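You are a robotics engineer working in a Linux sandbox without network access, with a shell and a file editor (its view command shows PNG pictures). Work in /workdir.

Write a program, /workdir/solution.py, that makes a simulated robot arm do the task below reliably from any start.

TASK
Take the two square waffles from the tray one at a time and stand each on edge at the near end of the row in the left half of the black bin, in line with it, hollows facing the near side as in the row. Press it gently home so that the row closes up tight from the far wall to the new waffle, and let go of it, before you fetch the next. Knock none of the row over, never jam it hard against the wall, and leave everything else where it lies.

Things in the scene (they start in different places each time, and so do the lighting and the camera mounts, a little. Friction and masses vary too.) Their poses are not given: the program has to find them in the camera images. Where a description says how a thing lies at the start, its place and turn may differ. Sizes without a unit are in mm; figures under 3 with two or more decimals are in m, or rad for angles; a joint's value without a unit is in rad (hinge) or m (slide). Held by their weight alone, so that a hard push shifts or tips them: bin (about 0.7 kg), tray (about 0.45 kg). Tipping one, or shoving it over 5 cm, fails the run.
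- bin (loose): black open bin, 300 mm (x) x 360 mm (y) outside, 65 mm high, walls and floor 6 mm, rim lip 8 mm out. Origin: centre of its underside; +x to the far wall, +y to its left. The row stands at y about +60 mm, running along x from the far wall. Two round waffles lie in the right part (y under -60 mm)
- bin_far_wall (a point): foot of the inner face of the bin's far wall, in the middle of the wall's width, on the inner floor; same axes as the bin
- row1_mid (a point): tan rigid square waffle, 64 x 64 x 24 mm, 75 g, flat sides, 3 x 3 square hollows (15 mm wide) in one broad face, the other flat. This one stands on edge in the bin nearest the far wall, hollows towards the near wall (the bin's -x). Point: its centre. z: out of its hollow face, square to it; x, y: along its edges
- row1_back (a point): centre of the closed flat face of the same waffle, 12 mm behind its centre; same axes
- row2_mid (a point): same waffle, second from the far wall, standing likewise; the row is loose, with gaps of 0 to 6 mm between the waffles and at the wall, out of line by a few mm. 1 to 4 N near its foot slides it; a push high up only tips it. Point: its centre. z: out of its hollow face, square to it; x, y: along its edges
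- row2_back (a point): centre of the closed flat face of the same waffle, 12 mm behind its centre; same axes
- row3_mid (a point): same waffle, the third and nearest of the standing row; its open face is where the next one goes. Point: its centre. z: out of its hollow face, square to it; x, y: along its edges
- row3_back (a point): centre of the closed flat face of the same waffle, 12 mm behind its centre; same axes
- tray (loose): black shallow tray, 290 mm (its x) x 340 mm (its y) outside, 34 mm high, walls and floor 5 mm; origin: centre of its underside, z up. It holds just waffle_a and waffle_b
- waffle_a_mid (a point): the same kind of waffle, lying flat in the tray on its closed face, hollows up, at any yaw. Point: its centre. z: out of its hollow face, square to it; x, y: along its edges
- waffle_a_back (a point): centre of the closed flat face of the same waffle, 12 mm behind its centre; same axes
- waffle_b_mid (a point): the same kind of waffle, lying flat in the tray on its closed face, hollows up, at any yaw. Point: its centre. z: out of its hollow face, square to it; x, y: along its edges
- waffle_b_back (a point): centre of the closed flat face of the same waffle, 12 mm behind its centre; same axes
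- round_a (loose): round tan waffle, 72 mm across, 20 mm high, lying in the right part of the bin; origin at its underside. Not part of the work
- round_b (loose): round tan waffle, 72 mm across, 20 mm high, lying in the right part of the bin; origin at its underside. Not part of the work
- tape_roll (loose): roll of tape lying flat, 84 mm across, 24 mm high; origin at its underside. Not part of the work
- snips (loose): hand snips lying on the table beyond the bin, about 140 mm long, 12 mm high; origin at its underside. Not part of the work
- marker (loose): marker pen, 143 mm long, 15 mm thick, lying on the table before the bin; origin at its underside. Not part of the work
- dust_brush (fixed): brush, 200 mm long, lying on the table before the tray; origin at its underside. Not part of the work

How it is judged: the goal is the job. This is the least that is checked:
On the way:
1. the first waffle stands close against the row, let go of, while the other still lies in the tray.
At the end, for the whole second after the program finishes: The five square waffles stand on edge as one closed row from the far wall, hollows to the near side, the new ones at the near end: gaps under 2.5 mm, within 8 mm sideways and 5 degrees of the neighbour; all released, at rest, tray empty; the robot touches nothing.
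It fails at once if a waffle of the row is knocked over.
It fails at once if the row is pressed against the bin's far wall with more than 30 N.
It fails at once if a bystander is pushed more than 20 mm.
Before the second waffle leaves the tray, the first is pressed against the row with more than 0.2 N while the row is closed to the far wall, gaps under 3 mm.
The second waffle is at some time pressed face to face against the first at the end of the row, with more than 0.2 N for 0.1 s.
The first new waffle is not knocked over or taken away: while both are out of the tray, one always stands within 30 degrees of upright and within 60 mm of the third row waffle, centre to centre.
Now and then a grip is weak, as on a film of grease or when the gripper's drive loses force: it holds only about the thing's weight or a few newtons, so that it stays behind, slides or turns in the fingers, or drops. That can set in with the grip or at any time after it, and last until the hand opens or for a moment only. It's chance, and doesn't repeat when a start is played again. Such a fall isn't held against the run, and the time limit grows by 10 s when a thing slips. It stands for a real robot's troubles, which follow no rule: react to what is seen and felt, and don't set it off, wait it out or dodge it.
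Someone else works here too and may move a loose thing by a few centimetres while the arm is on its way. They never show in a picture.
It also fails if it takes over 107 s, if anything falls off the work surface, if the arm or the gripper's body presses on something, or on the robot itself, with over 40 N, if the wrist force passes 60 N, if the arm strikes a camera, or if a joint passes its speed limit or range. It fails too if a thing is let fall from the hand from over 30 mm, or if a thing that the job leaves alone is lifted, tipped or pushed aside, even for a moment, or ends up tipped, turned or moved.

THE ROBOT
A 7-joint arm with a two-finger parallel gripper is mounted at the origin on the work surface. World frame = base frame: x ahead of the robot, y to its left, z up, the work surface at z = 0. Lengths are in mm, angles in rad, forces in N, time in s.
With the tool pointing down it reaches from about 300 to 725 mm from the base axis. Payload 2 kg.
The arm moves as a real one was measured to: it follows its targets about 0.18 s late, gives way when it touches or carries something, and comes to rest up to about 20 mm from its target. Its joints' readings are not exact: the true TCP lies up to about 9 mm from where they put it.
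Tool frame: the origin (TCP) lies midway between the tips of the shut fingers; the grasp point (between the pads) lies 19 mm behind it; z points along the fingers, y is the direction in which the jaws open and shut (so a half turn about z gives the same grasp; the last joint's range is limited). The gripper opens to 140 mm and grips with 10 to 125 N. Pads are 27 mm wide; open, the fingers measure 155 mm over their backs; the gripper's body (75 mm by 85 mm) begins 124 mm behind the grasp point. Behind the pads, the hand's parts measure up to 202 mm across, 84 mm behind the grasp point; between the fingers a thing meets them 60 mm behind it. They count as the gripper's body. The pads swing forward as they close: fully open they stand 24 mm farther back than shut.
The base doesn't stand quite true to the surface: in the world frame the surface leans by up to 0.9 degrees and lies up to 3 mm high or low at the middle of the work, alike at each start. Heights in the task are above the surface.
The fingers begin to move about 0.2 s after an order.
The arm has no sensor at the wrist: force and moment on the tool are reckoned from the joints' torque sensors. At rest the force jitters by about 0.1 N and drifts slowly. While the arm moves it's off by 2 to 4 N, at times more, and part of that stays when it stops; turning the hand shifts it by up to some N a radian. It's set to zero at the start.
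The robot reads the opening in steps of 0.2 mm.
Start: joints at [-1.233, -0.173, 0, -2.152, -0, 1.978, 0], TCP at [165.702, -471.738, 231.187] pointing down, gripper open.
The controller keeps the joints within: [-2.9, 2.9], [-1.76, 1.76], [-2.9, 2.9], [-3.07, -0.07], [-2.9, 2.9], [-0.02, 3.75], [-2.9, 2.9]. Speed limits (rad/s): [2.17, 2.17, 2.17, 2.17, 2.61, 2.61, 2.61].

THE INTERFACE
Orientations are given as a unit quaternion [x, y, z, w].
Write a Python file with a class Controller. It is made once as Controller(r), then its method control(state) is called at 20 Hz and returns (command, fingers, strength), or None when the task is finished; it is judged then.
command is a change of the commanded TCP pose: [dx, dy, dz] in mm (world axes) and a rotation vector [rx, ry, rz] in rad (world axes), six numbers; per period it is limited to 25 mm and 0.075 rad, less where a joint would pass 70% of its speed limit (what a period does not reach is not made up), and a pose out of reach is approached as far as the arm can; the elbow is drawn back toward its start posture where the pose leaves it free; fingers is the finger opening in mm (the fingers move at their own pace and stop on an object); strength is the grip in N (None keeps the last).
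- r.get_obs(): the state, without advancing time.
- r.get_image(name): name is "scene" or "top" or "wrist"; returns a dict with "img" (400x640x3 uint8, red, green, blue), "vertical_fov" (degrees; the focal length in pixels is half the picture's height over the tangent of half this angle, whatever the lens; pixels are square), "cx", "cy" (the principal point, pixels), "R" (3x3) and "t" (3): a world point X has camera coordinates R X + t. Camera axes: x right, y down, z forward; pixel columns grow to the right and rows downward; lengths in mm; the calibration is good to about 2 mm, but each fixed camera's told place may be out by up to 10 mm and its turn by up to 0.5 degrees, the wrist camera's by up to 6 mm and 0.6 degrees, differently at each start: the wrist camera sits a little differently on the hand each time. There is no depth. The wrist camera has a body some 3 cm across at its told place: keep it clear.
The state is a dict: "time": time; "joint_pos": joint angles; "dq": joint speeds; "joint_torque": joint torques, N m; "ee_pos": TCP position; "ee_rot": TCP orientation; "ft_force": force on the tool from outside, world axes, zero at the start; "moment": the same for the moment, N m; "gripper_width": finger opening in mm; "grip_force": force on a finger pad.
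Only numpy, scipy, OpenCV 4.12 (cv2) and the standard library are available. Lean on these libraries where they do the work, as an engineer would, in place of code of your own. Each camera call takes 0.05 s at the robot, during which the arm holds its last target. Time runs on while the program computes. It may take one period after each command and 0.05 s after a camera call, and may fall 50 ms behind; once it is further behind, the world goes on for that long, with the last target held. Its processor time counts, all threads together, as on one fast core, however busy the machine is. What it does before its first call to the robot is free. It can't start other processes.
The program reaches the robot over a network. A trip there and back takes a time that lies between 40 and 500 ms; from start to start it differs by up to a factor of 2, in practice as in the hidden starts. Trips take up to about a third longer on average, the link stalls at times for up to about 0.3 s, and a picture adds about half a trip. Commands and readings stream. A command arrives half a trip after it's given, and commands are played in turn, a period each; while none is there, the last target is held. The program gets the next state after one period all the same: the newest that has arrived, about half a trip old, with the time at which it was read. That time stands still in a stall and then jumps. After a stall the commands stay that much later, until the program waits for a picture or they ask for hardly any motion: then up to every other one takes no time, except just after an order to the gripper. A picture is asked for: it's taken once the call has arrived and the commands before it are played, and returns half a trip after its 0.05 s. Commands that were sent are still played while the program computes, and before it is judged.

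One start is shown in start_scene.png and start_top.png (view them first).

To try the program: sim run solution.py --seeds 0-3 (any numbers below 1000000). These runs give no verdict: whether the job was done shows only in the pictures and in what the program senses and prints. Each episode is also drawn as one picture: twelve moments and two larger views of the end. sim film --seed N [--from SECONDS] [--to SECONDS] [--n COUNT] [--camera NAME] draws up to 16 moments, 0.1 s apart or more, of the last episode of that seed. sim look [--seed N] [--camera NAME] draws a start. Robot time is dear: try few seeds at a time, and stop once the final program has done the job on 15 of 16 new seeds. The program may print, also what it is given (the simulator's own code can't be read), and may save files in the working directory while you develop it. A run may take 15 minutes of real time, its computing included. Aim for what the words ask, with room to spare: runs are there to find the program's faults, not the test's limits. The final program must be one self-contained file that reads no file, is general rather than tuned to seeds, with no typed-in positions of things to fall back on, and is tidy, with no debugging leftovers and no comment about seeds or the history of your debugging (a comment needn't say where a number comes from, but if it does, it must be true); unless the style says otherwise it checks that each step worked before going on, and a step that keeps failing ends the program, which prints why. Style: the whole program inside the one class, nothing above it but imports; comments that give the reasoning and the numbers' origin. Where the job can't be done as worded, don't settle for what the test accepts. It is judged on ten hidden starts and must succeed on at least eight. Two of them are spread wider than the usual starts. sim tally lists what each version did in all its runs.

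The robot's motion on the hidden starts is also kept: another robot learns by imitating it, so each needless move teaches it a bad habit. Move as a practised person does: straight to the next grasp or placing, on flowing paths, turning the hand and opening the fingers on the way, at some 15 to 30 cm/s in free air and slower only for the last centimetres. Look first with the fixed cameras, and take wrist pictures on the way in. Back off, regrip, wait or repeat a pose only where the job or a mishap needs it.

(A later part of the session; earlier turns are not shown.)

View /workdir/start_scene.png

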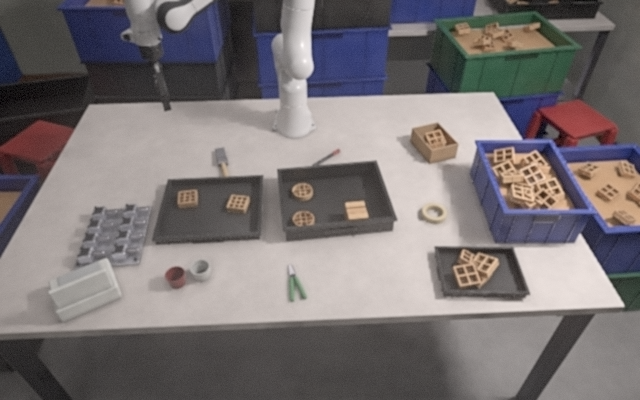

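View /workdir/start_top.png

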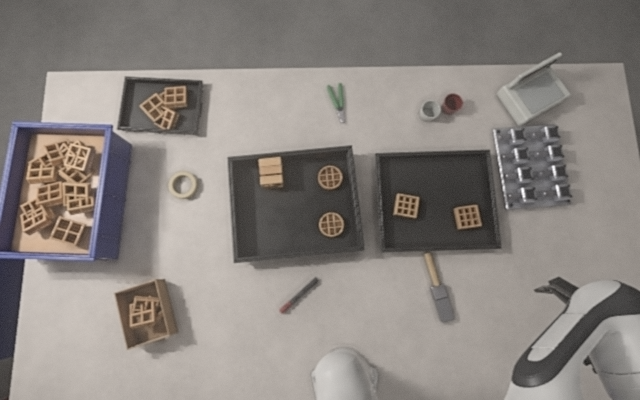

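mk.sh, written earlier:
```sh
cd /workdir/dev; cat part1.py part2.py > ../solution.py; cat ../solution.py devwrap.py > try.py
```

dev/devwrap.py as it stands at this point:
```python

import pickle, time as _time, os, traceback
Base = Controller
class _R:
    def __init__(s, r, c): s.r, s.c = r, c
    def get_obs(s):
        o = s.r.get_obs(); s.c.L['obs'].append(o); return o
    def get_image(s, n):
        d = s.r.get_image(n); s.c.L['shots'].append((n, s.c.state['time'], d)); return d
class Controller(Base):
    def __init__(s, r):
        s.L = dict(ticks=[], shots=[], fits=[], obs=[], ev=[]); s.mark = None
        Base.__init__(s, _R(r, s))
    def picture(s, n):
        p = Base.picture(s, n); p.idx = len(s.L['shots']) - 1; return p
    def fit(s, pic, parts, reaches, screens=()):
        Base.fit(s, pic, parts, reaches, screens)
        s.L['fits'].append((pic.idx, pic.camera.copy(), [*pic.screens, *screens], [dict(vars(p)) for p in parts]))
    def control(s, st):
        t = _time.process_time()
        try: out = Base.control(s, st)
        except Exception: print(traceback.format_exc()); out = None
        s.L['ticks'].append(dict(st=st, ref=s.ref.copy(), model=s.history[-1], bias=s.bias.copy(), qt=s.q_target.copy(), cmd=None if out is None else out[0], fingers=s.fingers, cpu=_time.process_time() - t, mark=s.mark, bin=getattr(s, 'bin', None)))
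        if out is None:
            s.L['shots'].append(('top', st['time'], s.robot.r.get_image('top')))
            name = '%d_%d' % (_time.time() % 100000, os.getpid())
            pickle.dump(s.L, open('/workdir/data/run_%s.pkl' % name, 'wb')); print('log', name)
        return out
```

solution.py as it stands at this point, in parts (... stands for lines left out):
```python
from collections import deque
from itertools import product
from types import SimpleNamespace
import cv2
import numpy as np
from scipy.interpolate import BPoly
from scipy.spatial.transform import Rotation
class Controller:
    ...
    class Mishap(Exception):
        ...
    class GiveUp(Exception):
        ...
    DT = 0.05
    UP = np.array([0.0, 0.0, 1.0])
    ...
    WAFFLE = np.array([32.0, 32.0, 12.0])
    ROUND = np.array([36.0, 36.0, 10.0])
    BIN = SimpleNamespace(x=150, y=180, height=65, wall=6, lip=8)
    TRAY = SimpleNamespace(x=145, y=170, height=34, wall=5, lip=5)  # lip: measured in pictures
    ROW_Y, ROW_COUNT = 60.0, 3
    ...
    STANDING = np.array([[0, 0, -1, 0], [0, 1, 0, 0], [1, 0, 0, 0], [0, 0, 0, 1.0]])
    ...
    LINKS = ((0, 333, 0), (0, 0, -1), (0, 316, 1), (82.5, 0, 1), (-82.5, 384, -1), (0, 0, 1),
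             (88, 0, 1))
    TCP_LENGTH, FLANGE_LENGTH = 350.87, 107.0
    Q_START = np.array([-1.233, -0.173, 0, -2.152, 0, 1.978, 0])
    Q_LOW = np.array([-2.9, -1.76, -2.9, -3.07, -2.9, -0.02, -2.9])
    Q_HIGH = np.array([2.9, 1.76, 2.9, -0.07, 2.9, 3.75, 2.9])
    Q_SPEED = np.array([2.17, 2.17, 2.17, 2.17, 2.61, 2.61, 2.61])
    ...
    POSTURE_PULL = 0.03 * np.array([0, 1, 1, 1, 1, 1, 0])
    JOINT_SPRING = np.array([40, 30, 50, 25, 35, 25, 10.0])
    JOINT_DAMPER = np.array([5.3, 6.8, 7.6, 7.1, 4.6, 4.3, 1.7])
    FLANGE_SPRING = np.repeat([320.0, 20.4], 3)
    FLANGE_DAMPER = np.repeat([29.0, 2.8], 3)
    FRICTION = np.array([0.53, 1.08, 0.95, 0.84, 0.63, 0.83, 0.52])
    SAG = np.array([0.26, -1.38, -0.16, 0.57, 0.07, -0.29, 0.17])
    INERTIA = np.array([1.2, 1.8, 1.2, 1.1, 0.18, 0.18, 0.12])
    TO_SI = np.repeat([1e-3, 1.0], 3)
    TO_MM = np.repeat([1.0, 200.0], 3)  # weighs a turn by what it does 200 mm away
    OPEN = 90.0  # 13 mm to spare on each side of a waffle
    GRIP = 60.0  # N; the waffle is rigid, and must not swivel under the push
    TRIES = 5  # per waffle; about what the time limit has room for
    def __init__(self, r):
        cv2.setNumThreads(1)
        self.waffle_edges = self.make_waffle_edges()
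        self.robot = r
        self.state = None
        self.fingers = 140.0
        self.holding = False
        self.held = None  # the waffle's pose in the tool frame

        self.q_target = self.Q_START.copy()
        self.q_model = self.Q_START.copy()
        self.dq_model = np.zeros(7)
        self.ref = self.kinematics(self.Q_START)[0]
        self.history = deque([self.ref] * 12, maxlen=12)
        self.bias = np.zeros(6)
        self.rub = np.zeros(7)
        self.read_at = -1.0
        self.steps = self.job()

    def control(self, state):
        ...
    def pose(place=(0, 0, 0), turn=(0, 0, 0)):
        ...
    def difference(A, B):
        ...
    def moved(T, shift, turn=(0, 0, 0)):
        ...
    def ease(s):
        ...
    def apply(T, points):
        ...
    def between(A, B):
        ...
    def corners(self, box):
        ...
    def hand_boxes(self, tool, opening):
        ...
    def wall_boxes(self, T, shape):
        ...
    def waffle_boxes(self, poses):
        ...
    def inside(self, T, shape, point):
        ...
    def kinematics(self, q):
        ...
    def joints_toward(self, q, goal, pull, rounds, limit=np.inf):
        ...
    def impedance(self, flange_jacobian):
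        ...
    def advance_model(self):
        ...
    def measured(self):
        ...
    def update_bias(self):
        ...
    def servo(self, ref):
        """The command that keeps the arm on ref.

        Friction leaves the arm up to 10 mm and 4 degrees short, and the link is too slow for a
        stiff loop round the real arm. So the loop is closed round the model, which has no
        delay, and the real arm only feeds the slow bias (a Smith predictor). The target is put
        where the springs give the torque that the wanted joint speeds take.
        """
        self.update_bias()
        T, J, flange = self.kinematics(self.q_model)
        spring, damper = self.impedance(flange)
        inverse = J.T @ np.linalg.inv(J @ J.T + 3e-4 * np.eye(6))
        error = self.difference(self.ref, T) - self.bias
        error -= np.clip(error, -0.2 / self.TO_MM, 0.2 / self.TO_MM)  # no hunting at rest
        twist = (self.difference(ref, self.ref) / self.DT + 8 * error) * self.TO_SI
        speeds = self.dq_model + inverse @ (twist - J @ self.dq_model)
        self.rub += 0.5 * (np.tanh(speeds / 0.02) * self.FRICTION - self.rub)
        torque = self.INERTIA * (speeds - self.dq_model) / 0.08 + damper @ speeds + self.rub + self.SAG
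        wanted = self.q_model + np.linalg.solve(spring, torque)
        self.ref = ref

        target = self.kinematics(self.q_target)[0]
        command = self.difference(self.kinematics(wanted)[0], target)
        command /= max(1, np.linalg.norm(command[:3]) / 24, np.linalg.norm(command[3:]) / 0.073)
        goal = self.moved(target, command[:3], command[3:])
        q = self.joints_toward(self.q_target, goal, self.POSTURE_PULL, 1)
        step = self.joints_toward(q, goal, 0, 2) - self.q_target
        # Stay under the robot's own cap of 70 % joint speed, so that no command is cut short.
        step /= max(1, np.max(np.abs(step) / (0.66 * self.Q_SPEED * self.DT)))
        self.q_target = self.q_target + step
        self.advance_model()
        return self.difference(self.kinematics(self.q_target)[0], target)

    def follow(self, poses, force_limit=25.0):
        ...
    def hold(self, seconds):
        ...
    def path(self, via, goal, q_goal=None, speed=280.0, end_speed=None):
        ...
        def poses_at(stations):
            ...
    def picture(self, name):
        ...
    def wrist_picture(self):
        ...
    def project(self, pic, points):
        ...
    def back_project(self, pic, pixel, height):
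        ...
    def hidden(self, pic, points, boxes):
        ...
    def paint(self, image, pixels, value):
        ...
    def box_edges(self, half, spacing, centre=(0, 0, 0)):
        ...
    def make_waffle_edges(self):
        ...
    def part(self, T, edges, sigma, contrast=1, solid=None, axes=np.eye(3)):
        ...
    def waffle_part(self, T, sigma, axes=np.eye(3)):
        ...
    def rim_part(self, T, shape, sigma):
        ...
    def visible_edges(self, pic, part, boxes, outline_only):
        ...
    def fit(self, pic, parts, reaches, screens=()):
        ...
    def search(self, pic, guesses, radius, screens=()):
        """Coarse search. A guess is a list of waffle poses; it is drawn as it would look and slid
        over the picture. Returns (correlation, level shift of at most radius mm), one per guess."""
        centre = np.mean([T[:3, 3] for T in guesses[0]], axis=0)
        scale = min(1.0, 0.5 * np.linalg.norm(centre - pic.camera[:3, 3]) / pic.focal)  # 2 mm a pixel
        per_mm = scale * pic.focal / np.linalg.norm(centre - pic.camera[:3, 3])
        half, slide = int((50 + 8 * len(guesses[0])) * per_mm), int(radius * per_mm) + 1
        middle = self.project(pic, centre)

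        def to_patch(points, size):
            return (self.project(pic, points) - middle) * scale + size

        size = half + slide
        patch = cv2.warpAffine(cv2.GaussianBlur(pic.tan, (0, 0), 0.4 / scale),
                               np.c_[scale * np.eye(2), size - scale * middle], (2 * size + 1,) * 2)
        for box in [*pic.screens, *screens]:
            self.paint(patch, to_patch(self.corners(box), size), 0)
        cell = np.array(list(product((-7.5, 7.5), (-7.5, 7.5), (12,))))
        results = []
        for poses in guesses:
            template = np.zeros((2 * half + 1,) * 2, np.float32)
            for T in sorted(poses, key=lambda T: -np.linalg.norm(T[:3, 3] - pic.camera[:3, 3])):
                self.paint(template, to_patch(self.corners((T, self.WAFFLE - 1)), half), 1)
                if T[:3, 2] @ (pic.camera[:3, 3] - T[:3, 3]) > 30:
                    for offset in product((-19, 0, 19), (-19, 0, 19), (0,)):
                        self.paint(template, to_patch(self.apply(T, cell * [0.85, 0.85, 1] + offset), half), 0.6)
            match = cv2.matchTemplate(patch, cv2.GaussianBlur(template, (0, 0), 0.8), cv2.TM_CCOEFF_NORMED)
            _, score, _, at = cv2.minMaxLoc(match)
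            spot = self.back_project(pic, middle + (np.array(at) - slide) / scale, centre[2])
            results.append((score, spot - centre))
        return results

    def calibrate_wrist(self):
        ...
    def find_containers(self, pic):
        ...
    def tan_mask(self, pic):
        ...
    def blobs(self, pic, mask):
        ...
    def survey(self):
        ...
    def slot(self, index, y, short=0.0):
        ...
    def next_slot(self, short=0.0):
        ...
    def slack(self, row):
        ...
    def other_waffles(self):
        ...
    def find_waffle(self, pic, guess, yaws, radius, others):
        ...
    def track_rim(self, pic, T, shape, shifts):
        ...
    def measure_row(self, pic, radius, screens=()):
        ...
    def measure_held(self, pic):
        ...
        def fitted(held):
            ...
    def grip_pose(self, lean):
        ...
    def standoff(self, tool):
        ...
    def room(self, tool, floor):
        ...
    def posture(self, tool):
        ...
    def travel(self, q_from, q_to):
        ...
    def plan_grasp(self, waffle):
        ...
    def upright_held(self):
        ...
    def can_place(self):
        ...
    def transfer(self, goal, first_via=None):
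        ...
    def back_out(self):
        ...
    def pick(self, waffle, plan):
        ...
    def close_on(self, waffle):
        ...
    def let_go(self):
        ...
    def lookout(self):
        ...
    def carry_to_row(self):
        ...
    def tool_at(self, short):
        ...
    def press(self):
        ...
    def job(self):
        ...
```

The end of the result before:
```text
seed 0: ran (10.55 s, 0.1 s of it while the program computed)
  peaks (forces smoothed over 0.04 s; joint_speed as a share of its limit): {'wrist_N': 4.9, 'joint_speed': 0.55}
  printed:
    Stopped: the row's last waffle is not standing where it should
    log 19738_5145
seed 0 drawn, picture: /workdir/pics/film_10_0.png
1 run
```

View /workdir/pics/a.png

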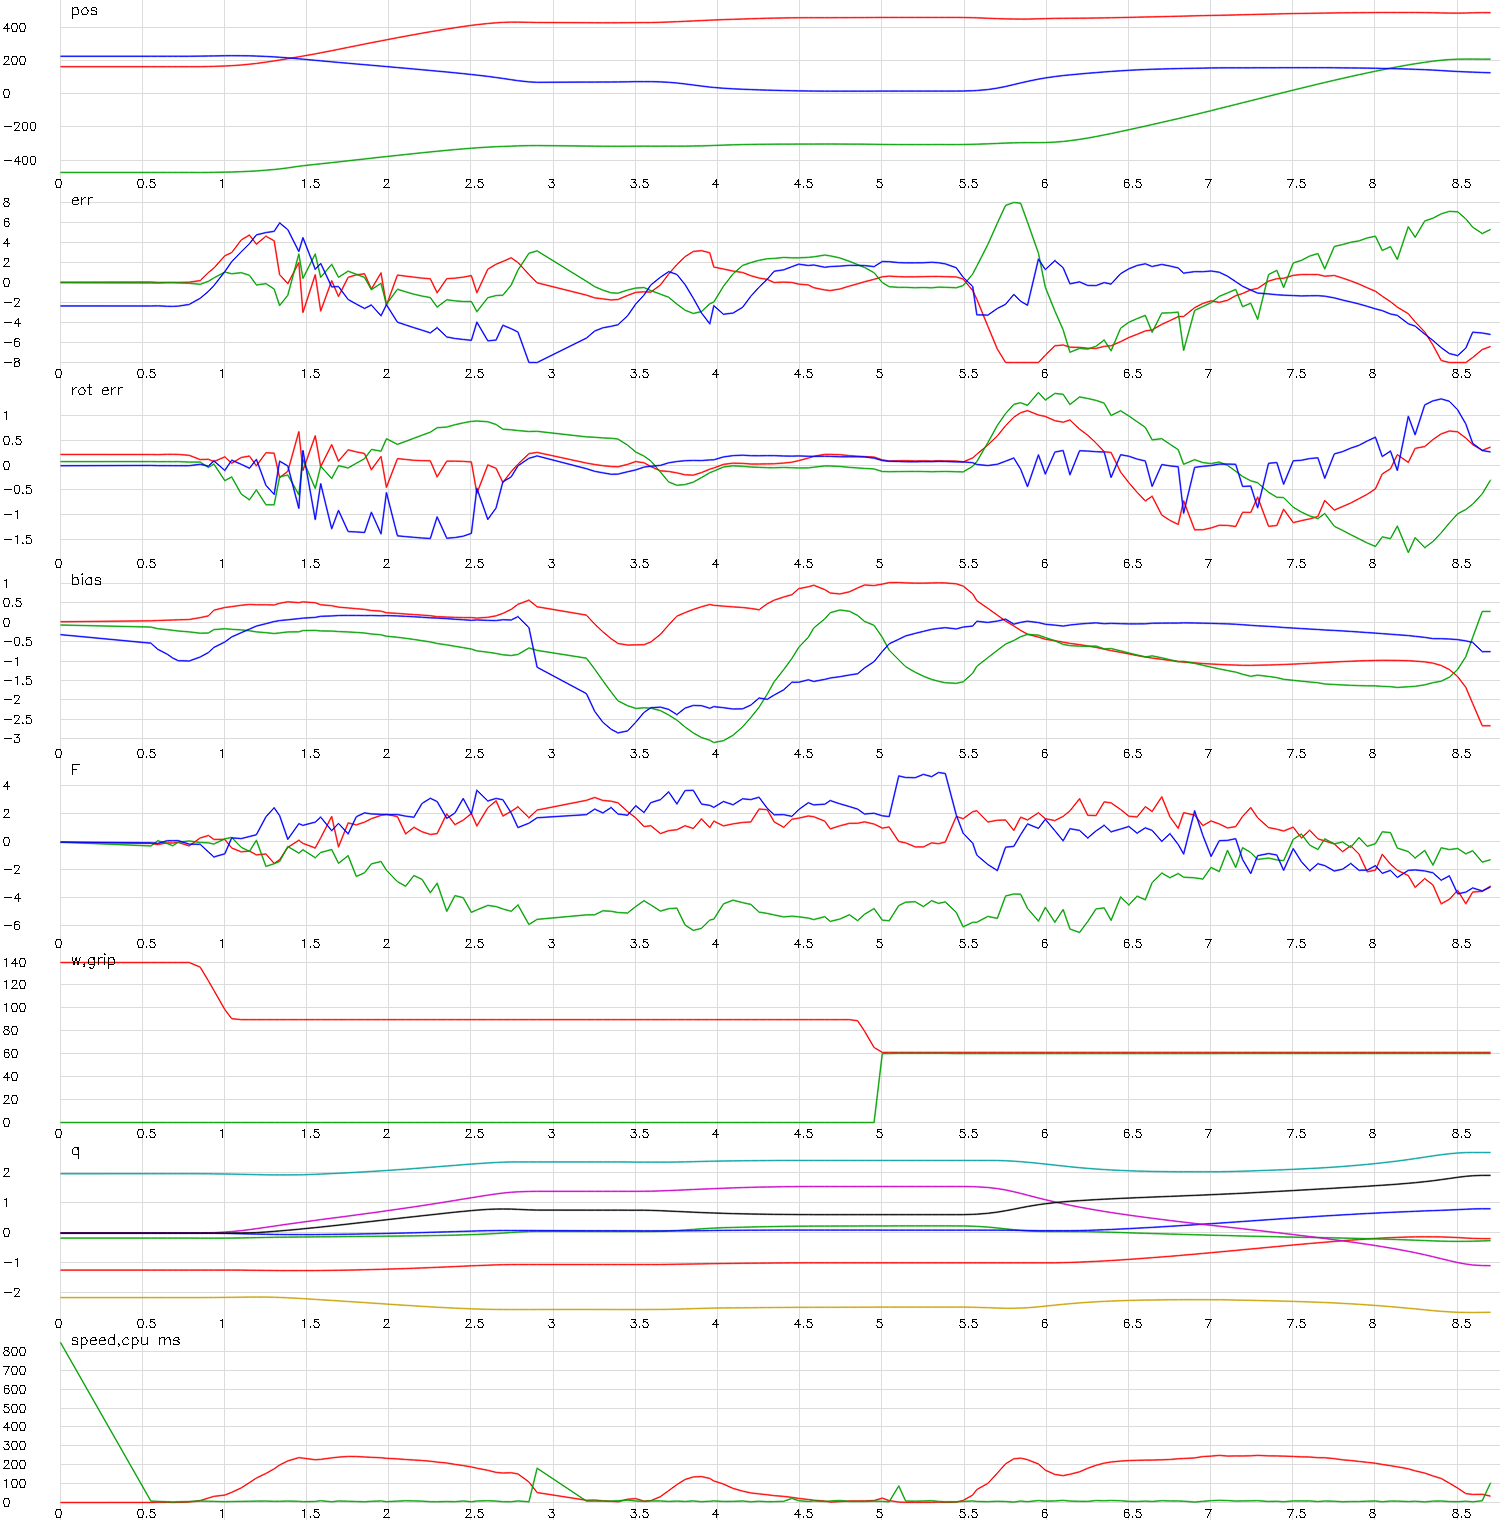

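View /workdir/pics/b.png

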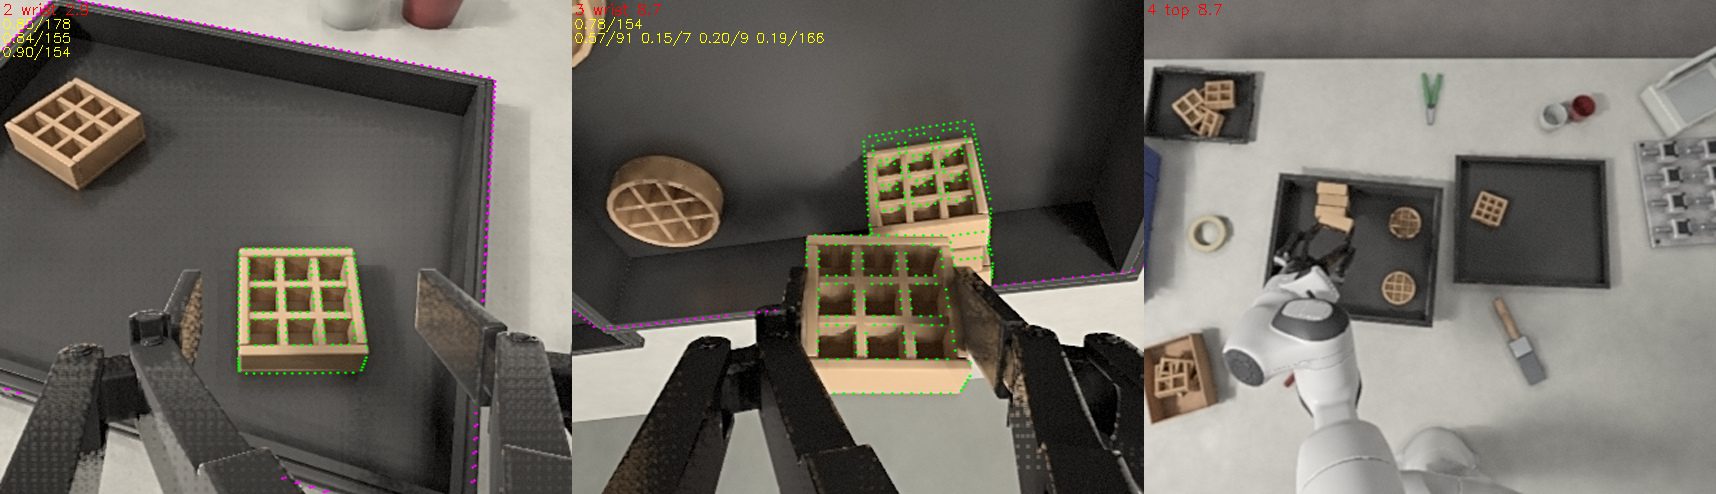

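```bash
cd /workdir/dev; cat > ed.py <<'E'
class F:
    def __init__(s,f): s.f=f;s.s=open(f).read()
    def rep(s,a,b):
        assert s.s.count(a)==1,(s.s.count(a),a)
        s.s=s.s.replace(a,b);s.save()
    def span(s,a,b,new):
        i=s.s.index(a);j=s.s.index(b,i) if b else len(s.s);s.s=s.s[:i]+new+s.s[j:];s.save()
    def save(s): open(s.f,'w').write(s.s)
E
python - <<'E'
from ed import F
f=F('part1.py')
f.rep('''        for box in [*pic.screens, *screens]:
            self.paint(patch, to_patch(self.corners(box), size), 0)
''','''        clear = cv2.warpAffine(np.ones_like(pic.tan), warp, patch.shape)
        for box in [*pic.screens, *screens]:
            self.paint(clear, to_patch(self.corners(box), size), 0)

        # Normalised correlation over the clear pixels only. OpenCV can mask a template, but here
        # the mask belongs to the picture, so the sums are put together by hand.
        def slid(image, template):
            return cv2.matchTemplate(image * clear, template, cv2.TM_CCORR)

        window = np.ones((2 * half + 1,) * 2, np.float32)
        count = slid(1, window) + 1
        mean = slid(patch, window) / count
        spread = np.maximum(slid(patch**2, window) - count * mean**2, 100 * count)
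''')
f.rep('''        patch = cv2.warpAffine(cv2.GaussianBlur(pic.tan, (0, 0), 0.4 / scale),
                               np.c_[scale * np.eye(2), size - scale * middle], (2 * size + 1,) * 2)
''','''        warp = np.c_[scale * np.eye(2), size - scale * middle]
        patch = cv2.warpAffine(cv2.GaussianBlur(pic.tan, (0, 0), 0.4 / scale), warp, (2 * size + 1,) * 2)
''')
f.rep("template = np.zeros((2 * half + 1,) * 2, np.float32)\n            for T","template = np.zeros_like(window)\n            for T")
f.rep('''            match = cv2.matchTemplate(patch, cv2.GaussianBlur(template, (0, 0), 0.8), cv2.TM_CCOEFF_NORMED)
''','''            template = cv2.GaussianBlur(template, (0, 0), 0.8)
            total = slid(1, template)
            own = np.maximum(slid(1, template**2) - total**2 / count, 0.3 * template.var() * template.size)
            match = (slid(patch, template) - total * mean) / np.sqrt(spread * own)
''')
f.rep('''        torque = self.INERTIA * (speeds''','''        self.integral = 0.97 * self.integral + 0.3 * np.clip(error, -2 / self.TO_MM, 2 / self.TO_MM)
        torque = self.INERTIA * (speeds''')
f.rep("self.kinematics(wanted)[0], target)","self.kinematics(wanted)[0], target) + self.integral")
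f.rep("        self.rub = np.zeros(7)\n","        self.rub = np.zeros(7)\n        self.integral = np.zeros(6)\n")
f=F('devwrap.py')
f.rep("p = Base.picture(s, n);","s.L['ev'].append(pickle.dumps({k: v for k, v in vars(s).items() if k in 'bin tray row waiting rounds held mount told_mount scenery last_seen state q_model ref'.split()})); p = Base.picture(s, n);")
E
sh mk.sh; cd ..; sim run dev/try.py --seeds 0; cd dev; python show.py
```

View /workdir/pics/a.png

View /workdir/pics/b.png

```text
seed 0: ran (34.42 s, 0.17 s of it while the program computed)
  peaks (forces smoothed over 0.04 s; joint_speed as a share of its limit): {'wrist_N': 10.76, 'joint_speed': 0.55}
  printed:
    slip 0.4069139454344891
    slack -1.6076321064770056
    slack -1.4910577278965818
    slip 0.43108733766175183
    slack -0.43167924070893804
    slack -0.2550955169442375
    slack -1.2735145948362572
    log 19925_5923
seed 0 drawn, picture: /workdir/pics/film_11_0.png
1 run
```

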